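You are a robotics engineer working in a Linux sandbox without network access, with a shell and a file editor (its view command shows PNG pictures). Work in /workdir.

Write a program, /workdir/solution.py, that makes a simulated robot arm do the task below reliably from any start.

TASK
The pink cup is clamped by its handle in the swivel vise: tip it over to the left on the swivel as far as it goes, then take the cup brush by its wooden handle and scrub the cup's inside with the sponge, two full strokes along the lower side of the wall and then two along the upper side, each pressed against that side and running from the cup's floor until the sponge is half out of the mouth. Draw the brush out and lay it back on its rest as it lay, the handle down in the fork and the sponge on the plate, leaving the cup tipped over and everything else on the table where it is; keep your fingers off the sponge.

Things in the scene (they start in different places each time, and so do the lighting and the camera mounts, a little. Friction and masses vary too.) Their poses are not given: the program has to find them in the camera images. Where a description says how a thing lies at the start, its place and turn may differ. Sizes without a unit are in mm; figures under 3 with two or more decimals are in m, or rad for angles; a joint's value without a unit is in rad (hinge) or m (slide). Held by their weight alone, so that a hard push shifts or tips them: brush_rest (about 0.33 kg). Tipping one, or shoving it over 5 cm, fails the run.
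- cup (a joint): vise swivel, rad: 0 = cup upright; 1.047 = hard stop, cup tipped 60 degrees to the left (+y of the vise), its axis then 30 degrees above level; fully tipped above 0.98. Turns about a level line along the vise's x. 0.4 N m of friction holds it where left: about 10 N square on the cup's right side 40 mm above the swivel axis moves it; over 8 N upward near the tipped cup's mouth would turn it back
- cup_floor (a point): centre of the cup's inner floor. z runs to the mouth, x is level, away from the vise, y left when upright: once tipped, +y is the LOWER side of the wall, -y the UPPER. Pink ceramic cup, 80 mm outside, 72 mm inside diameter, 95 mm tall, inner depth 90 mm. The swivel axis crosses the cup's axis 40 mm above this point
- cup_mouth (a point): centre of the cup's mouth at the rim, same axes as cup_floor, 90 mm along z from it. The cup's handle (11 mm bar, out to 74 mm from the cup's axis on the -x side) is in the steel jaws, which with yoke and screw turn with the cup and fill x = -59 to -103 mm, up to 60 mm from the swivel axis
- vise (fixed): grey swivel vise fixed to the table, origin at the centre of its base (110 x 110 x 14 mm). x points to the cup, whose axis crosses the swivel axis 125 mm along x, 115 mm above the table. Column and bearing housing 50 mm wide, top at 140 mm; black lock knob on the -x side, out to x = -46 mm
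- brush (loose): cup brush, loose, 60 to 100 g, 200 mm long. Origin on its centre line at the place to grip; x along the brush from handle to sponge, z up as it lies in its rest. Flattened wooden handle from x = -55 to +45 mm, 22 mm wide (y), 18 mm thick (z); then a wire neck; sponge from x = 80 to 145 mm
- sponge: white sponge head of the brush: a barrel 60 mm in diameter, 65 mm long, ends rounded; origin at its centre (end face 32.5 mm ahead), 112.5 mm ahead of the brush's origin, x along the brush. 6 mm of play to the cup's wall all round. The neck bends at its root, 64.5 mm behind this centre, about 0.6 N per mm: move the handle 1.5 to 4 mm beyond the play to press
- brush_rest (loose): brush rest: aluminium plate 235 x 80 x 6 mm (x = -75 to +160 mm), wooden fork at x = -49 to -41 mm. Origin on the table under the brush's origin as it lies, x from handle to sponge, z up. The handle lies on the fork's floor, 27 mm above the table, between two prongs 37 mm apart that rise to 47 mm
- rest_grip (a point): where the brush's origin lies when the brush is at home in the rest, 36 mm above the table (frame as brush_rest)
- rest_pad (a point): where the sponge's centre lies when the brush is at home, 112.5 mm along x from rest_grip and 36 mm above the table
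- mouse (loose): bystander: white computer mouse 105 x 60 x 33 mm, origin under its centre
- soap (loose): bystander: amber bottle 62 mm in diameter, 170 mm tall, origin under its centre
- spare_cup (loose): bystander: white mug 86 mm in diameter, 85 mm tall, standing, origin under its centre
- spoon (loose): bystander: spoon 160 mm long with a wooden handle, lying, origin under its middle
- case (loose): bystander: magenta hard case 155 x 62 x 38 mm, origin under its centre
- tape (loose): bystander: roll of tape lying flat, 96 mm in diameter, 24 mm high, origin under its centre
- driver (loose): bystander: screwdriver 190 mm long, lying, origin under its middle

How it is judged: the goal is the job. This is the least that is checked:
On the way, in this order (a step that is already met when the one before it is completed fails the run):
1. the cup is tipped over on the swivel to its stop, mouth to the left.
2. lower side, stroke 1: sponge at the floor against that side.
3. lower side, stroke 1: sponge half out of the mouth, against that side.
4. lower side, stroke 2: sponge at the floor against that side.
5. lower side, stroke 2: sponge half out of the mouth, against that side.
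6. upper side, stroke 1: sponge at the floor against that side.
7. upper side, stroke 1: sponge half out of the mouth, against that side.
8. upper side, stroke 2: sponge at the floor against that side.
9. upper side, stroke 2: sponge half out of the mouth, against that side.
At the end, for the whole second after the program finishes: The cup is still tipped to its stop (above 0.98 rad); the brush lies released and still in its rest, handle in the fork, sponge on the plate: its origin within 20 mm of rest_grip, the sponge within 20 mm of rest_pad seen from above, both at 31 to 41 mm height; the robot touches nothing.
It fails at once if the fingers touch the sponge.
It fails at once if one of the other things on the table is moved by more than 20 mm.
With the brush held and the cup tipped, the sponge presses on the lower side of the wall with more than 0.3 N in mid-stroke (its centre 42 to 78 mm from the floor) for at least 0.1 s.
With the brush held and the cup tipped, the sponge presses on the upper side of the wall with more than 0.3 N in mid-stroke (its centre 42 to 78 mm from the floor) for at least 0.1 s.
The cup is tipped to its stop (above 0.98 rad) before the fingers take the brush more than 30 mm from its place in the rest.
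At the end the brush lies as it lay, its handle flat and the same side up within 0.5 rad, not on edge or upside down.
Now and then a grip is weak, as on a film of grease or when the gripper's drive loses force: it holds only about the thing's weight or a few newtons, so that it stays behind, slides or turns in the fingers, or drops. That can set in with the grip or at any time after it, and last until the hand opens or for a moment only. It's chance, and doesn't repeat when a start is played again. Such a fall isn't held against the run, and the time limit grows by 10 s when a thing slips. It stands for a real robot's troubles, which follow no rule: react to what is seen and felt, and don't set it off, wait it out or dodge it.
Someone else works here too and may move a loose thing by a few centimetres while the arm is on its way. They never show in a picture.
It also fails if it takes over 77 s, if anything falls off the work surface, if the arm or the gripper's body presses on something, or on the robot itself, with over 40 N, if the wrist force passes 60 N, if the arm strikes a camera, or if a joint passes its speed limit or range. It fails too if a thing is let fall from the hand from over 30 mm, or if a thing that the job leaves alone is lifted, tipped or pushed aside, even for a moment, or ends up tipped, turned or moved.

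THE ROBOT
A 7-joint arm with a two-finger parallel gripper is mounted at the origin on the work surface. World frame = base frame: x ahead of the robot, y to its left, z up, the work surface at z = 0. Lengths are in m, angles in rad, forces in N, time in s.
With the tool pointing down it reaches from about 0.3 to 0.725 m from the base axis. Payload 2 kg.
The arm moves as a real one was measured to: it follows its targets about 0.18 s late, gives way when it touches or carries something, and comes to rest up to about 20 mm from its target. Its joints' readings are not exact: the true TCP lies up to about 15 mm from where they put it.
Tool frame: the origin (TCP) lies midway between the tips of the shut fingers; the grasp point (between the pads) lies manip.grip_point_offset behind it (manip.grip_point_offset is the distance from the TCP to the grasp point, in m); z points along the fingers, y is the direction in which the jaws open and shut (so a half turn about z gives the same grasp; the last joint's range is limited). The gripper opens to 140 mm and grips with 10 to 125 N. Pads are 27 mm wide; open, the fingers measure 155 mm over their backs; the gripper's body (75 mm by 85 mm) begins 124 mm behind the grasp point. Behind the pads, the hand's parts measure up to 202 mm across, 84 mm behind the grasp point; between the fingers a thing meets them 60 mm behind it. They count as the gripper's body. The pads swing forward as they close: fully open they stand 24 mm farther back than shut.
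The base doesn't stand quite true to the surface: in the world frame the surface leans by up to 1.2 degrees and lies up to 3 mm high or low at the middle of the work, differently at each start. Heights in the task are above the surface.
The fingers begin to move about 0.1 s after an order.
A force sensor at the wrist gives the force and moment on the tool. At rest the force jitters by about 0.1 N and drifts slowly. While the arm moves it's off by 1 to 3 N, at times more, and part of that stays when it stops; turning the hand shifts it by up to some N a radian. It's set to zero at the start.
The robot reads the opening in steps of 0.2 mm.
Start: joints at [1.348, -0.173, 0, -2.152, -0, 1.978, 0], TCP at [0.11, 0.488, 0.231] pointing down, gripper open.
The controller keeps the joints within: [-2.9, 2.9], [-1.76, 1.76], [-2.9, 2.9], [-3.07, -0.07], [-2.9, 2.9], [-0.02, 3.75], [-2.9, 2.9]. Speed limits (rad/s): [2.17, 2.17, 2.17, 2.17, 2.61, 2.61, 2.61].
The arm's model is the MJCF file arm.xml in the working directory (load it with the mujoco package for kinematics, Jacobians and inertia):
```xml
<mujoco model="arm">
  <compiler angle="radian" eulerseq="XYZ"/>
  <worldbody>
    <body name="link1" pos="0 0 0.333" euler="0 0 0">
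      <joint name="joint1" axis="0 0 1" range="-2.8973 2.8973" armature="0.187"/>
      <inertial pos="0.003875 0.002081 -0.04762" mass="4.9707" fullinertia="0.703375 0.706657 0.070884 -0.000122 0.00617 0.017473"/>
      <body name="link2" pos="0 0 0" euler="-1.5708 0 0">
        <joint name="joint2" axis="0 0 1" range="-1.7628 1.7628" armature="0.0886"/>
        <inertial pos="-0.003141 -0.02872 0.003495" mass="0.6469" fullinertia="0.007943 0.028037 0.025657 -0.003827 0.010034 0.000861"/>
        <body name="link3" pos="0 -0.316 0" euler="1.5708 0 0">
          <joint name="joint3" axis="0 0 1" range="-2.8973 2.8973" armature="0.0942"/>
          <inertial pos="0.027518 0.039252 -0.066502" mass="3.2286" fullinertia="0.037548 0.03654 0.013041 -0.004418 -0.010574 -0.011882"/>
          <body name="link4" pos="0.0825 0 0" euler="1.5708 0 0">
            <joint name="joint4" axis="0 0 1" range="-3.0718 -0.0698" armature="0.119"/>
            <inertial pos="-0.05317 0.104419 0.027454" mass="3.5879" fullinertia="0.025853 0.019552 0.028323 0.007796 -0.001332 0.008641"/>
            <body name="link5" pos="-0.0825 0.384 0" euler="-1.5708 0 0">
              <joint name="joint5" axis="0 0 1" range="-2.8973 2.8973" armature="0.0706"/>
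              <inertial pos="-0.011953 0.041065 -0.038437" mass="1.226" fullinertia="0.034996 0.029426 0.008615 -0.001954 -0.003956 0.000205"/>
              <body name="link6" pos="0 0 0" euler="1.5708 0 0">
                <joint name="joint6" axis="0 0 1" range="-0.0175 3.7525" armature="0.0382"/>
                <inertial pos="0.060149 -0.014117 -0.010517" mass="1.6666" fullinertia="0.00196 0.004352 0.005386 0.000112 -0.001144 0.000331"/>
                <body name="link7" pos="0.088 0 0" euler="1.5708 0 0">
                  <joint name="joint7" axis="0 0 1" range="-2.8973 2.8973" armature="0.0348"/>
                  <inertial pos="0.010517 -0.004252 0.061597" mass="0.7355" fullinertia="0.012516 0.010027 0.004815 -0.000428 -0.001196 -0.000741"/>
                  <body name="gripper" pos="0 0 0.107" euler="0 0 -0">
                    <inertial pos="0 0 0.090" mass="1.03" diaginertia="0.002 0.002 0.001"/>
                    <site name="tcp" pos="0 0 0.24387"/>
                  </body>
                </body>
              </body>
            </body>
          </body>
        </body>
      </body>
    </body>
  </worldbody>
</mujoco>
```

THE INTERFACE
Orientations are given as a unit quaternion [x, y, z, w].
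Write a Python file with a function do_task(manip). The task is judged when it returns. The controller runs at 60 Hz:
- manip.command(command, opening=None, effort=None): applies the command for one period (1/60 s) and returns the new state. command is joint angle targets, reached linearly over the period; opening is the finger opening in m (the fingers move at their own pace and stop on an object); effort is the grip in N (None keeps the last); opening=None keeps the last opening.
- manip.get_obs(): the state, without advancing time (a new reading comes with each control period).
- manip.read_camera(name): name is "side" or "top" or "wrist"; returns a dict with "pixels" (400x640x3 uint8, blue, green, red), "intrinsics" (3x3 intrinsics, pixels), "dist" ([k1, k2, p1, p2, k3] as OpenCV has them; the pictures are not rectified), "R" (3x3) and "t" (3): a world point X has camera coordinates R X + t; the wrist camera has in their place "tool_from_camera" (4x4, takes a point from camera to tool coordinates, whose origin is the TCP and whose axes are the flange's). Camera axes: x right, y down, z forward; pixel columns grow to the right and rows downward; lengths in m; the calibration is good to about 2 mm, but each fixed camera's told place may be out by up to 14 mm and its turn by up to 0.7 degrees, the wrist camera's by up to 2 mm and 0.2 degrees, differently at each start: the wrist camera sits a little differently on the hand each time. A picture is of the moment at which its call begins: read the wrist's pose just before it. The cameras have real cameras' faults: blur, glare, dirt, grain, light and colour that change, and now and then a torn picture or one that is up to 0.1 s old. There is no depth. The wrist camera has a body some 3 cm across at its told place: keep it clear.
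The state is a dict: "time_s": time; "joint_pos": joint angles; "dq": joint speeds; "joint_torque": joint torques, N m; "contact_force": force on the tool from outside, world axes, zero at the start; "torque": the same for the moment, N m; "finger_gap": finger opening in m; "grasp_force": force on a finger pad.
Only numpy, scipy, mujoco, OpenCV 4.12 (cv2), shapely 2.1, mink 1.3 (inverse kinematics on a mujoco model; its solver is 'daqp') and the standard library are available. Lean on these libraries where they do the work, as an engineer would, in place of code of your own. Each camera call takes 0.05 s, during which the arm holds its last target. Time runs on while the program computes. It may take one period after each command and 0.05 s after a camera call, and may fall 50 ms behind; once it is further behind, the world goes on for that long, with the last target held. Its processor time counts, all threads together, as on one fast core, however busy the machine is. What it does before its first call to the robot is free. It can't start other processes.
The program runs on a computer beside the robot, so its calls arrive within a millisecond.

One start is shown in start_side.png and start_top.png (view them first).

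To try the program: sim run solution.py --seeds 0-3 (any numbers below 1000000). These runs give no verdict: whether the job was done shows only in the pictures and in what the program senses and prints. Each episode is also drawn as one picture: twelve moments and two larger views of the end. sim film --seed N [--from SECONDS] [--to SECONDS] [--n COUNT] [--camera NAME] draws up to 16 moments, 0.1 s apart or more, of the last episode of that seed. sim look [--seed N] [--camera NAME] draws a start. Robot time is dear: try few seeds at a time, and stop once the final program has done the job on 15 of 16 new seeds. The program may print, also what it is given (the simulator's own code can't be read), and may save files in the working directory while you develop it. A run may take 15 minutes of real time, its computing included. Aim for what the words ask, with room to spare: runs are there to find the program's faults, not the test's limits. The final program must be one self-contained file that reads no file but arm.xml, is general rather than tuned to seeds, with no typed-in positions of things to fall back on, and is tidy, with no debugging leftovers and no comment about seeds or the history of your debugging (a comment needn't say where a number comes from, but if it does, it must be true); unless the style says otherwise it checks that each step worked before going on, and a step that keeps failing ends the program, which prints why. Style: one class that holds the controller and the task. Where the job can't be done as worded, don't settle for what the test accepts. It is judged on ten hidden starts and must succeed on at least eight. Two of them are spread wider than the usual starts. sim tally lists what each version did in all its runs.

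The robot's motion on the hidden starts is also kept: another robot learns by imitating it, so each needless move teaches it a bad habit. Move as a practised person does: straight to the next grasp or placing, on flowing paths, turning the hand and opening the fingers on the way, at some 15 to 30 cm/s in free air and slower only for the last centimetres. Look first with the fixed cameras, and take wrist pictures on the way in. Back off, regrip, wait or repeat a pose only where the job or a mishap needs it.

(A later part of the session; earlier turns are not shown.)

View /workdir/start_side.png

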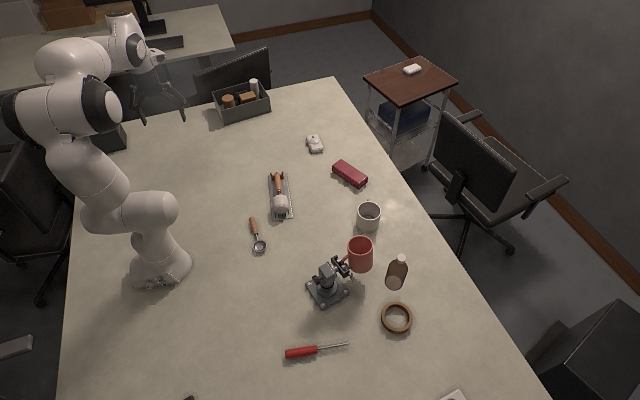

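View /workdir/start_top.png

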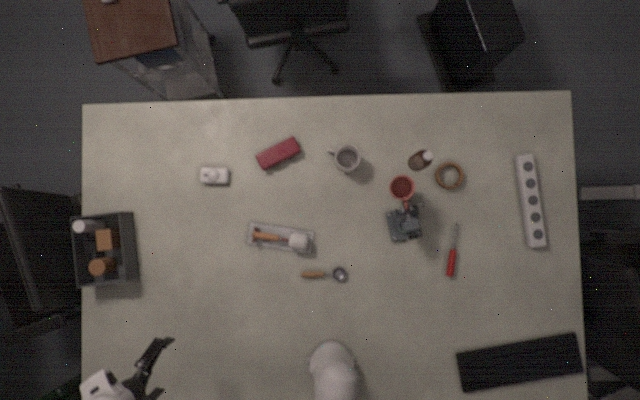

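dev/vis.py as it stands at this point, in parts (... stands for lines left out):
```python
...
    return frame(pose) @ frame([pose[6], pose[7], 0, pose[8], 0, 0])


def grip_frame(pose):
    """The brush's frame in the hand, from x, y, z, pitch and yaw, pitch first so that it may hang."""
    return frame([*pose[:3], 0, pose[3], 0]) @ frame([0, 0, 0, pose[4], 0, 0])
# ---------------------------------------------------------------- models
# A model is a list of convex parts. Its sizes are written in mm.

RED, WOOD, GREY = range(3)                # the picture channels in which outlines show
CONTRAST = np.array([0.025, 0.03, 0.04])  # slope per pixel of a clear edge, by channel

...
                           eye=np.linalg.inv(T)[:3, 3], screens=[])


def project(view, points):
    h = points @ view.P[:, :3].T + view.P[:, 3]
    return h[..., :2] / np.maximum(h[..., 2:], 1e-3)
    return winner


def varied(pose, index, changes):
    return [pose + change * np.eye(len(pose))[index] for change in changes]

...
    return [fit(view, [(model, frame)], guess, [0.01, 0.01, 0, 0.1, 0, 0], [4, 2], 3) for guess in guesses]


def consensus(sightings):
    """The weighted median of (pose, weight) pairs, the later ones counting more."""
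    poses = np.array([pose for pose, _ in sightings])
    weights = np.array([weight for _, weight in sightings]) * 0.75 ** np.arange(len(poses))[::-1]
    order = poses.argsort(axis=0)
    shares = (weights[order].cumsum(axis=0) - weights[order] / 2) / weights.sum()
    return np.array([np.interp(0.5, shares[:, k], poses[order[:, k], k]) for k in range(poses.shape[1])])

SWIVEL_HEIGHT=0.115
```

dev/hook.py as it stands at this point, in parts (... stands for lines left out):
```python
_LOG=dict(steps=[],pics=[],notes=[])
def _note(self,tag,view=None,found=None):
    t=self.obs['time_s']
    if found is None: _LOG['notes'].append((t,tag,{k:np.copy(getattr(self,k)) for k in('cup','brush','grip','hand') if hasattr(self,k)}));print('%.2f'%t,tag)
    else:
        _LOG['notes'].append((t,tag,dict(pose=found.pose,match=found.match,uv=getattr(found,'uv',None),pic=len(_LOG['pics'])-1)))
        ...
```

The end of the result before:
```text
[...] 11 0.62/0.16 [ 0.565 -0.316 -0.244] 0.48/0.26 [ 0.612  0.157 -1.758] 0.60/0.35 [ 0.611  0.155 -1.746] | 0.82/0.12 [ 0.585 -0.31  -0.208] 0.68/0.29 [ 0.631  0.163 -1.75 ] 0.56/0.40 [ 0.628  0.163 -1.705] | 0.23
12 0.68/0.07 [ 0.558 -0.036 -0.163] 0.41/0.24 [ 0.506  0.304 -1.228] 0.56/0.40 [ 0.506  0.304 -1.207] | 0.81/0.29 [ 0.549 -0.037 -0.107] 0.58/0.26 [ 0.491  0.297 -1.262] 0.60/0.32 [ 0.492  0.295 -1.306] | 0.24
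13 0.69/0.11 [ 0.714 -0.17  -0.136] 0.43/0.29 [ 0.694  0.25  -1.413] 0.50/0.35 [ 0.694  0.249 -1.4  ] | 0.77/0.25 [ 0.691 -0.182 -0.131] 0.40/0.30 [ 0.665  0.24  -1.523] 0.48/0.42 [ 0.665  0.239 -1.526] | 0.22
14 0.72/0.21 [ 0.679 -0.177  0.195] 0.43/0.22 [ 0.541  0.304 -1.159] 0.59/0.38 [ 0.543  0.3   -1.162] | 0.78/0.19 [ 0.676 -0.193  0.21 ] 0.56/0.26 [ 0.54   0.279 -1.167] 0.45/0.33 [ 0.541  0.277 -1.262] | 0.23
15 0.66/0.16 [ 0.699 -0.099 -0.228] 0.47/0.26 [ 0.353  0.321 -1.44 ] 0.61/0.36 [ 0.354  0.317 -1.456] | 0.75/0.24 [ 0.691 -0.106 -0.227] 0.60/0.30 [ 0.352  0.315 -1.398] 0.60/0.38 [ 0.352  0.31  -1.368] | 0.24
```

```bash
cd /workdir; python3 - <<'E'
s=open('dev/vis.py').read()
s=s.replace("\nSWIVEL_HEIGHT=0.115\n","")
s=s.replace("RED, WOOD, GREY = range(3) ","SWIVEL_HEIGHT, REST_HEIGHT = 0.115, 0.036\nRED, WOOD, GREY = range(3) ")
s=s.replace('''def varied(pose''','''def track(view, bodies, guess, slack, expected, guesses, moves=NEARBY):
    """Fit from the guess, and search round the other guesses too if the match is under the expected one."""
    found = fit(view, bodies, guess, slack, [10, 4, 3])
    if found.match < expected:
        other = fit(view, bodies, scan(view, bodies, guesses, moves), slack, [7, 3, 3])
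        if other.match > found.match + 0.03:
            return other
    return found


def varied(pose''')
s=s.replace('''def project(view''','''def seen_from(view, T):
    """The same view with the frame T as its world."""
    inverse = np.linalg.inv(T)
    return SimpleNamespace(image=view.image, size=view.size, P=view.P @ T, eye=apply(inverse, view.eye),
                           screens=[(model, inverse @ place) for model, place in view.screens])


def project(view''')
s=s.replace('''def consensus(sightings):
    """The weighted median of (pose, weight) pairs, the later ones counting more."""
    poses = np.array([pose for pose, _ in sightings])
    weights = np.array([weight for _, weight in sightings])''','''def agreed(candidates, least):
    """The best pose from the cameras' lists of candidates, averaged where they agree, or None."""
    groups = []
    for found in sum(candidates, []):
        alike = [[f for f in others if np.linalg.norm(f.pose[:2] - found.pose[:2]) < 0.055
                  and abs(wrap(f.pose[3] - found.pose[3])) < 0.3] for others in candidates]
        groups.append([max(group, key=lambda f: f.match) for group in alike if group])
    best = max(groups, key=lambda group: sum(f.match ** 2 for f in group), default=[])
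    if sum(f.match ** 2 for f in best) < least ** 2:
        return None
    pose = np.mean([f.pose for f in best], axis=0)
    pose[3] = np.angle(sum(f.match * np.exp(1j * f.pose[3]) for f in best))
    return pose


def consensus(sightings):
    """The weighted median of the sightings' poses, the later ones counting more."""
    poses = np.array([s.pose for s in sightings])
    weights = np.array([s.weight for s in sightings])''')
s=s.replace('''def grip_frame''','''def grip_frame''')
s+='''

def confirmed(sightings):
    """Whether the last two sightings agree."""
    return len(sightings) > 1 and np.linalg.norm(sightings[-1].pose[:2] - sightings[-2].pose[:2]) < 0.004
'''
open('dev/vis.py','w').write(s)

t=open('dev/task.py').read()
t=t[t.index('\n\n# ---------------------------------------------------------------- robot'):t.index('    # ------------------------------------------------------------ looking')]
i=t.index('FAST, NEAR');j=t.index('class CupScrubber')
t=t[:i]+'''SENSOR = np.array([0, 0, 0.351])      # in the hand: the point about which the moment is given

FAST, NEAR, SLOW = 0.27, 0.12, 0.05   # m/s
STOP_ANGLE, TIPPED = 1.047, 0.95      # the swivel's stop; the least a picture of it may show
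SPONGE = np.array([0.1125, 0, 0])     # the sponge's centre in the brush's frame
FLOOR, HALF_OUT, CLEAR = 0.0325, 0.092, 0.17  # heights of that centre above the cup's floor
PLAY, PRESS, NECK_STIFFNESS = 0.006, 0.0035, 600
OPENING, FIRM_GRIP, LIGHT_GRIP = 0.065, 100, 10
EMPTY_GAP = 0.009                     # fingers nearer than this hold no handle


'''+t[j:]
t=t.replace('''class CupScrubber:
''','''class CupScrubber:
    """The arm's controller and the job. A mishap that can be put right raises InterruptedError,
    and a step that keeps failing raises RuntimeError."""

''')
t=t.replace('''        self.bracing = None
        self.last_picture = -1.0
''','''        self.bracing = None           # the force's zero while the arm leans against a load
        self.last_picture = -1.0

        self.first_views = []
        self.cup = self.brush = self.rest = None
        self.sightings = {"cup": [], "brush": [], "rest": []}
        self.resting = True           # the brush lies in its rest
        self.held = self.firm = False
        self.lean = 0.0               # of the fingers along the brush when they took it
        self.grip = self.trusted_grip = self.grip_bias = None
        self.grip_matches = deque(maxlen=5)
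        self.slips = self.strokes = 0
        self.roll, self.offset, self.zero = 0.0, np.zeros(3), np.zeros(6)
''')
t=t.replace('''            raise RuntimeError("the hand ran into something")
''','''            raise RuntimeError("the hand ran into something")
        if self.held and self.obs["finger_gap"] < EMPTY_GAP:
            raise InterruptedError("the brush is out of the fingers")

    def halt(self):
        self.goal = self.carrot = SMOOTHING @ np.array(self.trail)
        self.trail.extend([self.carrot] * len(SMOOTHING))
''')
t=t.replace('''                self.goal = self.carrot = SMOOTHING @ np.array(self.trail)
                self.trail.extend([self.carrot] * len(SMOOTHING))
                return True''','''                self.halt()
                return True''')
t=t.replace('''    def wait(self, seconds, look=None):
        end = self.obs["time_s"] + seconds
        self.run(lambda: self.obs["time_s"] >= end, look)
''','''    def wait(self, seconds, look=None, until=lambda: False):
        """Let the time pass, or less of it if until() comes true. Returns whether it did."""
        end = self.obs["time_s"] + seconds
        self.run(lambda: until() or self.obs["time_s"] >= end, look)
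        return until()

    def rise(self, height, look=None):
        """Go straight up, if the hand is below that height."""
        if self.carrot[2] < height:
            self.glide(shift(0, 0, height - self.carrot[2]) @ frame(self.carrot), 0.2, look)

    def bump(self, force):
        """A test for being pushed upward by that much more than now."""
        zero = self.wrench[2]
        return lambda: self.wrench[2] - zero > force
''')
t+='''    # ------------------------------------------------------------ looking

    def picture(self, name):
        self.sense()
        view = make_view(self.manip.read_camera(name), self.hand @ FLIP)
        view.screens = [(finger_model(round(1000 * self.obs["finger_gap"])), self.hand)]
        return view

    def fixed_pictures(self):
        return [self.picture(name) for name in ("top", "side")]

    def survey(self):
        for _ in range(3):
            views = self.first_views = self.fixed_pictures()
            self.cup = agreed([find_cup(view) for view in views], 0.5)
            self.rest = self.brush = agreed([find_brush(view, BRUSH + REST, REST_HEIGHT, 0) for view in views], 0.33)
            if self.cup is not None and self.rest is not None:
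                return
        raise RuntimeError("cannot find the cup and the brush")

    def follow(self, thing, view, bodies, guess, slack, turns):
        """Add a wrist picture to what is known of a thing. Returns its pose, or None if it was not seen."""
        sightings = self.sightings[thing]
        expected = 0.8 * max(s.match for s in sightings) if sightings else 1.0
        found = track(view, bodies, guess, slack, max(expected, 0.33), varied(guess, 3, turns))
        self.note(thing, view, found)
        if found.match < 0.27 or found.support < 20:
            return None
        if sightings and found.match > expected and np.linalg.norm(found.pose[:2] - guess[:2]) > 0.015:
            sightings.clear()         # it has been moved
        found.weight = found.support * found.match / (1 + (self.hand_speed / 0.07) ** 2)
        sightings.append(found)
        return consensus(sightings)

    def look_at_cup(self):
        guess = np.r_[self.cup[:4], 0, 0, self.cup[6]]
        pose = self.follow("cup", self.picture("wrist"), CUP_IN_VISE, guess,
                           [0.02, 0.02, 0.012, 0.06, 0.012, 0.012, 0.15], (-0.06, 0, 0.06))
        self.cup = self.cup if pose is None else pose

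    def look_at_brush(self):
        view, turns = self.picture("wrist"), (-0.24, -0.12, 0, 0.12, 0.24)
        if self.resting:
            pose = self.follow("brush", view, [(BRUSH + DOT, resting_frame), (REST, frame)],
                               np.r_[self.rest[:4], 0, 0, 0, 0, 0],
                               [0.02, 0.02, 0.012, 0.1, 0.012, 0.012, 0.008, 0.005, 0.05], turns)
            if pose is not None:
                self.rest, self.brush = pose[:6], pose_of(resting_frame(pose))
        else:
            view.screens.append((CUP[:1], self.tipped_cup()))
            pose = self.follow("brush", view, [(BRUSH, frame)], self.brush, [0.02, 0.02, 0.015, 0.1, 0.04, 0], turns)
            self.brush = self.brush if pose is None else pose

    def look_at_rest(self):
        """With the brush in hand: has the rest been moved since the brush was taken?"""
        view = self.picture("wrist")
        self.watch_grip(view)
        view.screens.append((BRUSH, self.hand @ grip_frame(self.grip)))
        pose = self.follow("rest", view, [(REST + SLOTS, frame)], self.rest,
                           [0.02, 0.02, 0.006, 0.1, 0, 0], (-0.2, -0.1, 0, 0.1, 0.2))
        if pose is not None and (np.linalg.norm(pose[:2] - self.rest[:2]) > 0.004 or abs(pose[3] - self.rest[3]) > 0.03):
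            self.rest = np.r_[pose[:2], self.rest[2], pose[3], self.rest[4:]]

    def see_grip(self, view):
        """Update where the brush lies in the hand. Returns whether it could be made out."""
        view = seen_from(view, self.hand)
        view.screens.append((CUP[:1], np.linalg.inv(self.hand) @ self.tipped_cup()))
        guess = self.grip + self.grip_bias
        expected = 0.7 * np.median(self.grip_matches) if self.grip_matches else 0.3
        found = track(view, [(BRUSH + DOT, grip_frame)], guess, [0.01, 0.003, 0.003, 0.1, 0.02], max(expected, 0.3),
                      [np.r_[guess[:3], pitch, guess[4]] for pitch in np.arange(0.1, 2.0, 0.23)],
                      grid(np.arange(-36, 37, 4), [0], [-8, -4, 0, 4]))
        self.note("grip", view, found)
        if found.match > 0.25:
            self.grip = found.pose - self.grip_bias
            self.grip_matches.append(found.match)
        return found.match > 0.25

    def watch_grip(self, view=None):
        """Follow the brush in the hand, and break off if three pictures running show a firm grip to have slipped."""
        bend = 0.11 if self.sponge_in_cup() else 0.055
        for attempt in range(3):
            if attempt:
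                self.step()
            seen = self.see_grip(self.picture("wrist") if attempt or view is None else view)
            if not self.firm:
                return
            if seen and np.all(np.abs(self.grip - self.trusted_grip) < [0.004, 0.004, 0.004, bend, 0.05]):
                self.grip = self.trusted_grip
                return
        raise InterruptedError("the brush has slipped in the fingers")

    def note(self, *a):
        pass

    # ------------------------------------------------------------ tipping the cup

    def tipped_cup(self):
        """The tipped cup's frame, placed so that its mouth is where the pictures show it."""
        mouth = apply(cup_frame(self.cup), np.array([0, 0, 0.05]))
        return shift(*mouth) @ cup_frame(np.r_[0, 0, 0, self.cup[3:6], STOP_ANGLE]) @ shift(0, 0, -0.05)

    def pushing(self, angle, gap=0.0, up=0.0):
        """The hand whose shut fingertips are at the right wall of the cup turned to that angle."""
        edge = apply(cup_frame(np.r_[self.cup[:6], angle]), np.array([0, -0.04 - gap, 0.034]))
        return frame([*(edge + [0, 0, up]), self.cup[3] - np.pi / 2, 0, self.roll]) @ shift(0.0135, 0, 0)

    def push_to_stop(self):
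        """Follow the wall round until the swivel resists far more than its friction. Returns whether it did."""
        trim, self.bracing = self.trim, self.wrench[:3]
        swivel = frame(self.cup)

        def stopped():
            edge = apply(np.linalg.inv(swivel) @ self.hand, np.array([-0.0135, 0, 0]))
            force = (self.wrench[:3] - self.bracing) @ swivel[:3, :3]
            far = np.arctan2(edge[1], edge[2]) > 0
            return np.cross(edge, force)[0] > (0.75 if far else 1.2) or np.linalg.norm(force) > 28

        reached = any(self.glide(self.pushing(angle), 0.045 if angle < 0.85 else 0.022, until=stopped)
                      for angle in np.arange(self.cup[6], STOP_ANGLE + 0.35, 0.07))
        self.note("stop")
        self.trim, self.bracing = trim, None
        return reached

    def tip_cup(self):
        def hand_rolled(roll):
            self.roll = roll
            return self.pushing(0, 0.01, 0.07)

        self.roll = self.reachable(hand_rolled, np.arange(0, 0.41, 0.05))
        for attempt in range(3):
            self.opening, self.effort = 0.0, 60
            self.sightings["cup"].clear()
            if not attempt:
                self.glide(self.pushing(0, -0.095, 0.085), FAST)
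            self.glide(lambda: self.pushing(self.cup[6], 0.008, 0.06), 0.14, self.look_at_cup)
            if not self.wait(1.0, self.look_at_cup, lambda: self.sightings["cup"]):
                raise RuntimeError("the wrist camera does not see the cup")
            hit_rim = self.glide(lambda: self.pushing(self.cup[6], 0.008), 0.08, self.look_at_cup, self.bump(6), 0.1)
            self.note("push")
            reached = not hit_rim and self.push_to_stop()

            self.cup[6] = self.cup[6] if hit_rim else STOP_ANGLE
            self.sightings["cup"].clear()
            self.glide(self.pushing(self.cup[6], 0, 0.04), NEAR)
            self.opening = OPENING
            self.glide(self.pushing(STOP_ANGLE, 0, 0.06) @ shift(-0.085, 0, 0), 0.1, self.look_at_cup)
            seen = self.wait(1.2, self.look_at_cup, lambda: confirmed(self.sightings["cup"]))
            if reached and seen and self.cup[6] > TIPPED:
                return
        raise RuntimeError("the cup does not go over to its stop")

    # ------------------------------------------------------------ taking the brush

    def find_dropped_brush(self):
        """Look where the brush would have settled, in the cup or the rest, and then all over the table."""
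        last = self.hand @ grip_frame(self.grip)
        self.resting = np.linalg.norm(last[:3, 3] - self.rest[:3]) < 0.06
        in_cup = self.sponge_in_cup()
        self.opening = OPENING
        self.rise(self.carrot[2] + 0.04)
        self.wait(0.5)
        if in_cup or self.resting:
            sponge = apply(last, SPONGE)
            self.brush = pose_of(frame([*sponge, self.cup[3] - np.pi / 2, 0.12, 0]) @ shift(*-SPONGE))
            if self.wait(0.8, self.look_at_brush, lambda: confirmed(self.sightings["brush"])):
                return
        self.resting = False
        self.sightings["brush"].clear()
        # The spoon and the tape look a little like the handle, but they were there from the start.
        decoys = [[pose for pose in search(view, HANDLE_PATTERN, 0.016, 8)
                   if np.linalg.norm(pose[:2] - self.rest[:2]) > 0.08] for view in self.first_views]
        for turn in (0.0, 0.6, -1.2):
            self.rise(0.26)
            self.glide(frame([0, 0, 0, turn, 0, 0]) @ frame(self.carrot), FAST, settle=0.3)
            candidates = [[f for f in find_brush(view, BRUSH, 0.016, -0.14)
                           if all(np.linalg.norm(f.pose[:2] - pose[:2]) > 0.025 for pose in others)]
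                          for view, others in zip(self.fixed_pictures(), decoys)]
            self.brush = agreed(candidates, 0.42)
            if self.brush is not None:
                return
        raise RuntimeError("cannot find the dropped brush")

    def taking(self, up, lean):
        """The hand above its grasp. It leans back from the sponge so that the camera sees the whole brush,
        and takes a brush on the table by the fingertips."""
        depth = 0.008 if self.brush[2] < self.rest[2] - 0.01 else 0.016
        return shift(0, 0, up) @ frame([*self.brush[:5], 0]) @ np.linalg.inv(grip_frame([0, 0, depth, lean, 0]))

    def take_brush(self):
        sightings = self.sightings["brush"]
        if self.brush is None:
            self.find_dropped_brush()
        self.opening = OPENING
        self.lean = self.reachable(lambda lean: self.taking(0.1, lean), np.arange(0.52 if self.resting else 0.36, 0, -0.08))
        over = lambda up: lambda: self.taking(up, self.lean)
        if np.linalg.norm(self.carrot[:2] - self.brush[:2]) > 0.05:
            sightings.clear()
            self.rise(0.16)
            self.glide(over(0.135), FAST)
        self.glide(over(0.055), NEAR, self.look_at_brush)
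        if not self.wait(1.2, self.look_at_brush, lambda: confirmed(sightings)):
            self.brush = None
            raise InterruptedError("the brush is not where it was")
        self.glide(over(0.055), NEAR)
        aim, bumped = self.brush, self.bump(5)
        amiss = lambda: bumped() or np.linalg.norm(self.brush[:2] - aim[:2]) > 0.012
        if (self.glide(over(0.02), 0.08, self.look_at_brush, amiss)
                or self.glide(over(0), SLOW, self.look_at_brush, amiss, settle=0.3)):
            self.rise(self.carrot[2] + 0.06)
            raise InterruptedError("the way down to the handle was not clear")

        self.opening, self.effort = 0.0, FIRM_GRIP
        self.wait(0.9, until=lambda: self.obs["grasp_force"] > 0.7 * FIRM_GRIP)
        self.wait(0.1)
        if not (EMPTY_GAP < self.obs["finger_gap"] < 0.027 and self.obs["grasp_force"] > 0.5 * FIRM_GRIP):
            self.let_go()
            raise InterruptedError("the fingers did not get a firm hold of the handle")
        self.learn_grip()
        self.held = self.firm = True
        self.note("gripped")

    def learn_grip(self):
        """The brush's place before the grasp gives its pose in the hand. The fingers have centred it,
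        and what else a picture of it now differs by is the picture's error."""
        expected = self.grip = pose_of(np.linalg.inv(self.hand) @ frame(self.brush))[[0, 1, 2, 4, 3]]
        self.grip_bias = np.zeros(5)
        self.grip_matches.clear()
        for _ in range(2):
            self.see_grip(self.picture("wrist"))
            self.step()
        self.grip_bias = np.clip(self.grip - expected, [-0.003, 0, -0.003, -0.05, 0], [0.003, 0, 0.003, 0.05, 0])
        self.grip = self.trusted_grip = self.grip - self.grip_bias

    def take_stock(self):
        """After a mishap: is the brush gone, fit to go on with, or to be laid down and taken afresh?"""
        self.halt()
        if not self.held:
            return
        self.held = self.firm = False
        self.slips += 1
        before = self.grip
        self.wait(0.45, self.watch_grip)
        if self.obs["finger_gap"] < EMPTY_GAP:
            self.brush = None
            self.sightings["brush"].clear()
            return
        self.held = True
        steady = np.all(np.abs(self.grip - before) < [0.002, 0.002, 0.002, 0.03, 0.03])
        slight = np.all(np.abs(self.grip - self.trusted_grip) < [0.012, 0.004, 0.006, 0.2, 0.05])
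        at_rest = np.linalg.norm(self.hand[:3, 3] - self.rest[:3]) < 0.15
        if steady and slight and not at_rest and self.slips == 1:
            self.leave_cup()
            self.wait(0.45, self.watch_grip)
            self.firm = np.all(np.abs(self.grip - self.trusted_grip) < [0.012, 0.004, 0.006, 0.2, 0.05])
            self.trusted_grip = self.grip

    # ------------------------------------------------------------ scrubbing

    def sponge_place(self):
        """The sponge's centre from the middle of the cup's floor, if the neck were straight."""
        to_cup = np.linalg.inv(self.tipped_cup()) @ self.hand @ grip_frame(self.grip)
        return apply(to_cup, SPONGE) + [0, 0, 0.04] - self.offset

    def sponge_in_cup(self):
        x, y, height = self.sponge_place()
        return np.hypot(x, y) < 0.045 and 0 < height < 0.13

    def in_cup(self, height, down=0.0):
        """The hand that has the sponge's centre at that height in the cup, and that far towards the lower wall."""
        along = np.array([[0, 1, 0, 0], [0, 0, -1, down], [-1, 0, 0, height - 0.04], [0, 0, 0, 1]])
        brush = self.tipped_cup() @ shift(*self.offset) @ along @ frame([*-SPONGE, 0, 0, self.roll])
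        return brush @ np.linalg.inv(grip_frame(self.grip))

    def contact(self):
        """The force on the sponge in the cup's axes. The moment is the finer reading,
        so the force sensor gives only the part along the lever."""
        force, moment = np.split(self.wrench - self.zero, 2)
        lever = self.hand[:3, :3] @ (apply(grip_frame(self.grip), SPONGE) - SENSOR)
        return (np.cross(moment, lever) + lever * (lever @ force)) / (lever @ lever) @ self.tipped_cup()[:3, :3]

    def lift_out(self):
        """Out of the cup, or up from where the brush lay, and then clear of the things on the table."""
        if self.sponge_in_cup():
            self.leave_cup()
        elif self.carrot[2] < 0.09:
            start = frame(self.carrot)
            self.glide(shift(0, 0, 0.03) @ start, 0.09, self.watch_grip)
            vise = frame(self.cup)
            ahead = apply(np.linalg.inv(vise) @ start @ grip_frame(self.grip), SPONGE)[1]
            self.glide(shift(*vise[:3, :3] @ [0, np.clip(0.11 - ahead, 0, 0.04), 0.115]) @ start, 0.2, self.watch_grip)

    def leave_cup(self):
        if self.sponge_in_cup():
            height = self.sponge_place()[2]
            self.glide(self.in_cup(height + 0.012), 0.06)
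            self.glide(self.in_cup(CLEAR - 0.015), NEAR, self.watch_grip)

    def enter_cup(self):
        """Slide the sponge in, giving way to the wall, until it meets the floor."""
        free = []

        def resisted():
            if self.sponge_place()[2] > 0.128 or not free:
                free.append(self.wrenches[-1])
                self.zero = np.mean(free[-20:], axis=0)
                return False
            force = self.contact()
            self.offset[:2] += 0.004 * DT * (force[:2] - force[:2].clip(-0.8, 0.8))
            return force[2] > (2.5 if self.sponge_place()[2] < FLOOR + 0.02 else 4.5)

        for _ in range(3):
            self.glide(self.in_cup(CLEAR), FAST, self.watch_grip)
            touched = (self.glide(lambda: self.in_cup(FLOOR + 0.009), 0.08, until=resisted)
                       or self.glide(lambda: self.in_cup(FLOOR - 0.018), 0.022, until=resisted, settle=0.4))
            miss = self.sponge_place()[2] - FLOOR
            self.note("floor %.4f %s" % (miss, self.offset))
            self.watch_grip()
            if touched and abs(miss) < 0.014:
                self.offset[2] += miss
                return
            self.leave_cup()
        raise RuntimeError("the sponge does not reach the cup's floor")

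    def find_wall(self, side):
        """Ease off the floor and move across until the neck is bent against that side."""
        pressed = lambda: -side * self.contact()[1] > 0.85 * PRESS * NECK_STIFFNESS
        self.glide(self.in_cup(FLOOR + 0.002), 0.04, settle=0.15)
        if not self.glide(self.in_cup(FLOOR + 0.002, side * 0.019), 0.018, until=pressed, settle=0.5):
            self.watch_grip()
            raise InterruptedError("the sponge does not bear on the wall")
        self.offset[1] += self.sponge_place()[1] - side * (PLAY + PRESS)
        self.note("wall %s" % self.offset)

    def slide(self, height, side):
        """One pass along the wall. Corrects the line from the force in mid-stroke,
        and returns whether the sponge was pressed and got all the way."""
        forces = []

        def jammed():
            force = self.contact()
            if 0.045 < self.sponge_place()[2] < 0.078:
                forces.append(force)
            return np.linalg.norm(force) > 8

        self.glide(self.in_cup(height, side * (PLAY + PRESS)), 0.085, until=jammed, settle=0.2)
        there = self.wait(0.5, until=lambda: abs(self.sponge_place()[2] - height) < 0.002)
        self.watch_grip()
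        if not forces:
            return there
        across, press = np.mean(forces, axis=0)[:2] * [1, -side]
        self.offset[0] += np.clip(0.002 * across, -0.002, 0.002)
        self.offset[1] += side * np.clip(0.5 * (PRESS - press / NECK_STIFFNESS), -0.002, 0.002)
        self.note("pass %.3f %s %s %.4f" % (height, np.mean(forces, axis=0).round(2), self.offset.round(4), self.sponge_place()[2]))
        return there and press > 0.9

    def scrub(self):
        def hand_rolled(roll):
            self.roll = roll
            return self.in_cup(CLEAR)

        self.lift_out()
        self.offset = np.zeros(3)
        self.roll = self.reachable(hand_rolled, np.arange(0, 0.41, 0.05))
        self.enter_cup()
        side = 1 if self.strokes < 2 else -1
        self.find_wall(side)
        self.glide(self.in_cup(FLOOR, side * (PLAY + PRESS)), 0.04, settle=0.2)
        at_floor = True
        for _ in range(8):
            self.strokes += self.slide(HALF_OUT, side) and at_floor
            if self.strokes == 4:
                return
            if self.strokes == 2 and side == 1:
                side = -1
                self.glide(self.in_cup(HALF_OUT - 0.004, side * (PLAY + PRESS)), 0.05, settle=0.1)
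            at_floor = self.slide(FLOOR, side)
        raise RuntimeError("the strokes do not bear on the wall")

    # ------------------------------------------------------------ laying the brush back

    def droop(self):
        """How far the brush hangs down when it has turned too far in the fingers for the hand to level it."""
        return self.grip[3] if self.grip[3] > self.lean + 0.22 else 0.0

    def laying(self, up, droop=None):
        """The hand that has the sponge above its place on the plate, with the fingers short of the fork."""
        droop = self.droop() if droop is None else droop
        sponge = SPONGE + [max(self.grip[0] - 0.014, -0.002), 0, up + 0.008 * abs(np.sin(min(2 * droop, 2.8)))]
        brush = frame([*self.rest[:5], 0]) @ frame([*sponge, 0, droop, 0]) @ shift(*-SPONGE)
        return brush @ np.linalg.inv(grip_frame(self.grip))

    def lower_handle(self):
        """With the sponge on the plate, ease the grip and let the brush turn level in the fingers."""
        self.effort = LIGHT_GRIP
        self.wait(0.2)
        droop, grip = self.droop(), self.grip
        for share in np.linspace(1, 0, 9):
            self.grip = np.r_[grip[:3], share * grip[3] + (1 - share) * self.lean, grip[4]]
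            self.glide(self.laying(0, share * droop), 0.08, settle=0.0 if share else 0.35)

    def let_go(self):
        """Open, draw back, and see whether the brush lies in its rest."""
        self.held = self.firm = False
        self.opening = OPENING
        self.wait(0.6, until=lambda: self.obs["finger_gap"] > 0.04)
        self.sightings["brush"].clear()
        self.glide(shift(0, 0, 0.06) @ frame(self.carrot), NEAR, self.look_at_brush, settle=0.3)
        seen = self.wait(0.6, self.look_at_brush, lambda: confirmed(self.sightings["brush"]))
        brush = np.linalg.inv(frame(self.rest)) @ frame(self.brush)
        self.note("lies %s %s" % (brush[:3, 3].round(4), apply(brush, SPONGE).round(4)))
        self.resting = (self.resting and seen and -0.015 < brush[0, 3] < 0.008 and abs(brush[1, 3]) < 0.01
                        and abs(apply(brush, SPONGE)[1]) < 0.015)

    def lay_back(self):
        sightings = self.sightings["rest"]
        sightings.clear()
        if np.linalg.norm(self.hand[:2, 3] - self.rest[:2]) > 0.06 or self.sponge_in_cup():
            self.lift_out()
            if not self.firm:         # high enough for the brush to swing down without striking anything
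                self.rise(0.26, self.watch_grip)
            self.glide(lambda: self.laying(0.115 if self.firm or self.droop() else 0.2), FAST, self.watch_grip)
        for _ in range(3):
            above = (self.hand @ grip_frame(self.grip) @ [*SPONGE, 1])[2] - self.rest[2]
            if above > 0.035:
                self.glide(lambda: self.laying(0.035), NEAR, self.look_at_rest)
                self.wait(0.8, self.look_at_rest, lambda: confirmed(sightings))
                self.glide(self.laying(0.035), NEAR)
            self.glide(self.laying(-0.001), SLOW, until=self.bump(4), settle=0.35)
            if self.hand[2, 3] - self.laying(0)[2, 3] < 0.009 or not self.firm:
                break
            self.rise(self.carrot[2] + 0.06, self.watch_grip)
            self.wait(0.3, self.watch_grip)
        else:
            raise RuntimeError("the handle does not go down into the fork")
        if self.droop():
            self.lower_handle()
        self.brush, self.resting = pose_of(self.hand @ grip_frame(self.grip)), True
        self.let_go()

    # ------------------------------------------------------------ the job

    def do_job(self):
        self.survey()
        self.note("survey")
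        self.tip_cup()
        for _ in range(8):
            try:
                if not self.held:
                    self.take_brush()
                if self.firm and self.strokes < 4:
                    self.scrub()
                self.lay_back()
            except InterruptedError as mishap:
                print(f"At {self.obs['time_s']:.1f} s {mishap}.")
                self.take_stock()
                continue
            if self.strokes == 4 and self.resting:
                print("Done.")
                return
        raise RuntimeError("the brush keeps slipping or will not lie in its rest")


def do_task(manip):
    try:
        CupScrubber(manip).do_job()
    except RuntimeError as problem:
        print(f"Stopped: {problem}.")
'''
open('dev/task.py','w').write(t)
h=open('dev/hook.py').read().replace("if hasattr(self,k)}","if getattr(self,k,None) is not None}")
open('dev/hook.py','w').write(h)
E
sed -i 's/make_view(sh,T);v.screens.*;t1/make_view(sh,T);t1/' dev/t2.py
bash dev/go.sh 1; cat dev/last.log; python3 dev/an.py 1
```

View /workdir/pics/p0.png

```text
seed 1: ran (31.79 s, 0.19 s of it while the program computed)
  peaks (forces smoothed over 0.04 s; joint_speed as a share of its limit): {'wrist_N': 20.98, 'joint_speed': 0.4}
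  printed:
    0.05 survey
    3.08 cup [ 0.6493 -0.1835  0.1164  0.2194  0.0001 -0.0008  0.1203] m0.15 s23 v0.27
    3.30 cup [ 0.6479 -0.1802  0.1228  0.2325 -0.0064  0.0024 -0.0034] m0.22 s53 v0.22
    3.52 cup [ 0.6454 -0.1796  0.1197  0.2537 -0.0069 -0.0047  0.0872] m0.40 s83 v0.14
    3.73 cup [ 0.6446 -0.1798  0.1192  0.2475  0.0032 -0.0011  0.1011] m0.39 s67 v0.14
    3.95 cup [ 0.6437 -0.1796  0.1178  0.2429  0.0015 -0.0003  0.1058] m0.34 s43 v0.14
    4.17 cup [ 0.6436 -0.1803  0.1177  0.2323  0.0044 -0.0017  0.0891] m0.33 s33 v0.09
    4.38 cup [ 0.6439 -0.1809  0.118   0.2254  0.0042 -0.0056  0.0795] m0.45 s44 v0.08
    4.60 cup [ 0.6438 -0.1792  0.1184  0.226   0.0047 -0.0079  0.1221] m0.43 s37 v0.08
    4.77 push
    7.00 stop
    7.38 cup [ 0.6446 -0.18    0.1177  0.228   0.0054 -0.0103  1.0622] m0.63 s87 v0.08
    7.60 cup [ 0.6445 -0.1805  0.1178  0.2254  0.0042 -0.0073  1.0707] m0.66 s111 v0.09
    7.82 cup [ 0.6447 -0.1804  0.1165  0.2315  0.0091 -0.0037  1.1173] m0.53 s109 v0.10
    8.03 cup [ 0.6453 -0.181   0.1175  0.2281  0.0076 -0.002   1.1173] m0.48 s106 v0.10
    8.25 cup [ 0.6456 -0.1811  0.1182  0.2231  0.0051 -0.0029  1.1031] m0.48 s111 v0.10
    10.07 brush [ 0.4221  0.3368  0.035  -1.203   0.0001  0.0001  0.0003 -0.0004  0.0081] m0.48 s83 v0.27
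    10.28 brush [ 0.423   0.3347  0.0383 -1.1978  0.0001  0.001   0.0001 -0.0001  0.0082] m0.46 s107 v0.18
    10.50 brush [ 0.4211  0.3343  0.0415 -1.1823  0.0035 -0.0001  0.0004  0.001  -0.0031] m0.56 s148 v0.12
    10.72 brush [ 0.4208  0.3343  0.0407 -1.1848  0.0028 -0.0003  0.0004  0.0008  0.0012] m0.52 s140 v0.12
    10.93 brush [ 0.4203  0.3343  0.0406 -1.1836  0.0024 -0.      0.0004  0.0007 -0.0001] m0.51 s150 v0.11
    11.15 brush [ 0.4206  0.3347  0.0403 -1.189   0.0006 -0.0005  0.0004 -0.0002  0.0025] m0.53 s164 v0.08
    11.37 brush [ 0.4199  0.3347  0.0406 -1.1829  0.0008 -0.0003  0.0005  0.0001 -0.003 ] m0.53 s163 v0.06
    11.58 brush [ 0.4201  0.3348  0.0407 -1.1868  0.0004 -0.0018  0.0003 -0.0004  0.0021] m0.51 s158 v0.04
    11.80 brush [ 0.4193  0.3347  0.0391 -1.1833  0.0002 -0.0003  0.      0.0001 -0.0012] m0.53 s163 v0.05
    12.37 grip [-0.002   0.0012  0.0139  0.4763  0.0002] m0.55 s87 v0.00
    12.43 grip [-0.0022  0.0012  0.0137  0.472   0.0004] m0.54 s87 v0.00
    12.50 gripped
    12.52 grip [-0.0022  0.0012  0.0136  0.473  -0.0003] m0.54 s87 v0.00
    12.73 grip [-0.0022  0.0012  0.0134  0.4787  0.0001] m0.55 s87 v0.02
    12.95 grip [-0.0022  0.0013  0.0133  0.4798 -0.0001] m0.54 s85 v0.10
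    13.17 grip [-0.002   0.0013  0.013   0.4944  0.0002] m0.46 s73 v0.18
    13.38 grip [-0.0023  0.0013  0.0128  0.4922 -0.0006] m0.51 s81 v0.20
    13.60 grip [-0.0022  0.0014  0.0125  0.4888 -0.002 ] m0.59 s94 v0.21
    13.82 grip [-0.0017  0.0013  0.0123  0.4929 -0.0013] m0.65 s103 v0.28
    14.03 grip [-0.0018  0.0014  0.0135  0.492  -0.0011] m0.61 s96 v0.24
    14.25 grip [-0.002   0.0014  0.0131  0.4879 -0.0015] m0.55 s88 v0.27
    14.47 grip [-0.0017  0.0013  0.0138  0.5059 -0.    ] m0.54 s87 v0.27
    16.92 floor 0.0029 [0. 0. 0.]
    16.92 grip [-0.0018  0.0014  0.0129  0.5543 -0.0047] m0.63 s51 v0.00
    17.70 wall [ 0.         -0.00680554  0.00287854]
    18.97 grip [-0.0021  0.0014  0.0136  0.4555 -0.    ] m0.61 s88 v0.04
    18.97 pass 0.092 [-0.03 -1.85 -0.36] [-0.0001 -0.0066  0.0029] 0.0900
    20.02 grip [-0.0015  0.0014  0.0133  0.5541 -0.005 ] m0.64 s54 v0.01
    20.02 pass 0.033 [-0.07 -2.23  1.24] [-0.0002 -0.0067  0.0029] 0.0344
    21.02 grip [-0.0022  0.0014  0.0136  0.4521  0.0025] m0.61 s87 v0.03
    21.02 pass 0.092 [ 0.16 -1.78 -0.88] [ 0.0001 -0.0064  0.0029] 0.0902
    22.50 grip [-0.0017  0.0014  0.013   0.5613 -0.0043] m0.62 s52 v0.01
    22.50 pass 0.033 [0.39 1.5  0.82] [ 0.0009 -0.0069  0.0029] 0.0345
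    23.50 grip [-0.0024  0.0014  0.0128  0.5286 -0.0013] m0.63 s88 v0.03
    23.50 pass 0.092 [ 0.27  2.63 -1.27] [ 0.0014 -0.0065  0.0029] 0.0902
    24.53 grip [-0.0017  0.0014  0.0131  0.561  -0.0045] m0.61 s50 v0.01
    24.53 pass 0.033 [0.   2.64 1.89] [ 0.0014 -0.0061  0.0029] 0.0345
    25.52 grip [-0.0025  0.0013  0.0127  0.527  -0.002 ] m0.63 s88 v0.04
    25.52 pass 0.092 [-0.04  2.9  -1.29] [ 0.0014 -0.0054  0.0029] 0.0902
    25.78 grip [-0.0026  0.0013  0.0127  0.5153 -0.0016] m0.62 s88 v0.03
    26.00 grip [-0.0021  0.0014  0.0135  0.4837 -0.0019] m0.61 s92 v0.07
    26.22 grip [-0.0021  0.0014  0.0133  0.4971 -0.0014] m0.56 s89 v0.12
    26.43 grip [-0.002   0.0014  0.0135  0.49   -0.0019] m0.56 s89 v0.14
    26.65 grip [-0.0021  0.0013  0.0134  0.4976 -0.0017] m0.56 s89 v0.28
    26.87 grip [-0.0023  0.0014  0.013   0.4951 -0.0019] m0.57 s90 v0.26
    27.08 grip [-0.0023  0.0014  0.0131  0.4924 -0.0018] m0.55 s88 v0.26
    27.30 grip [-0.002   0.0014  0.0132  0.4935 -0.0016] m0.60 s95 v0.27
    27.52 grip [-0.0016  0.0014  0.0138  0.4994 -0.0016] m0.66 s105 v0.27
    27.73 grip [-0.0023  0.0013  0.0115  0.4881 -0.0008] m0.65 s104 v0.26
    27.73 rest [ 0.4218  0.3339  0.0391 -1.1855  0.0004 -0.0003] m0.53 s69 v0.26
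    27.95 grip [-0.0022  0.0013  0.0126  0.505  -0.0009] m0.56 s90 v0.12
    27.95 rest [ 0.4215  0.3338  0.0389 -1.1783  0.0004 -0.0003] m0.68 s92 v0.12
    28.17 grip [-0.0021  0.0013  0.0129  0.5108 -0.0015] m0.50 s80 v0.12
    28.17 rest [ 0.4206  0.3345  0.039  -1.1774  0.0004 -0.0003] m0.70 s87 v0.12
    29.57 brush [ 0.4194  0.3348  0.0419 -1.1798  0.0001 -0.0003 -0.0028  0.0013 -0.0114] m0.56 s161 v0.00
    29.78 brush [ 0.4191  0.335   0.0407 -1.1804 -0.0017  0.0015 -0.0028  0.0016 -0.0096] m0.55 s170 v0.04
    30.00 brush [ 0.4195  0.3347  0.0397 -1.1822  0.0006  0.0009 -0.0028  0.0016 -0.0076] m0.51 s157 v0.13
    30.22 brush [ 0.4202  0.3343  0.0411 -1.1845  0.0025  0.0012 -0.0027  0.0018 -0.0067] m0.53 s162 v0.11
    30.37 lies [-0.0028  0.0016  0.    ] [0.1097 0.0005 0.    ]
    Done.
    LOG 1799221462021163
seed 1 drawn, picture: /workdir/pics/film_24_1.png
1 run
```

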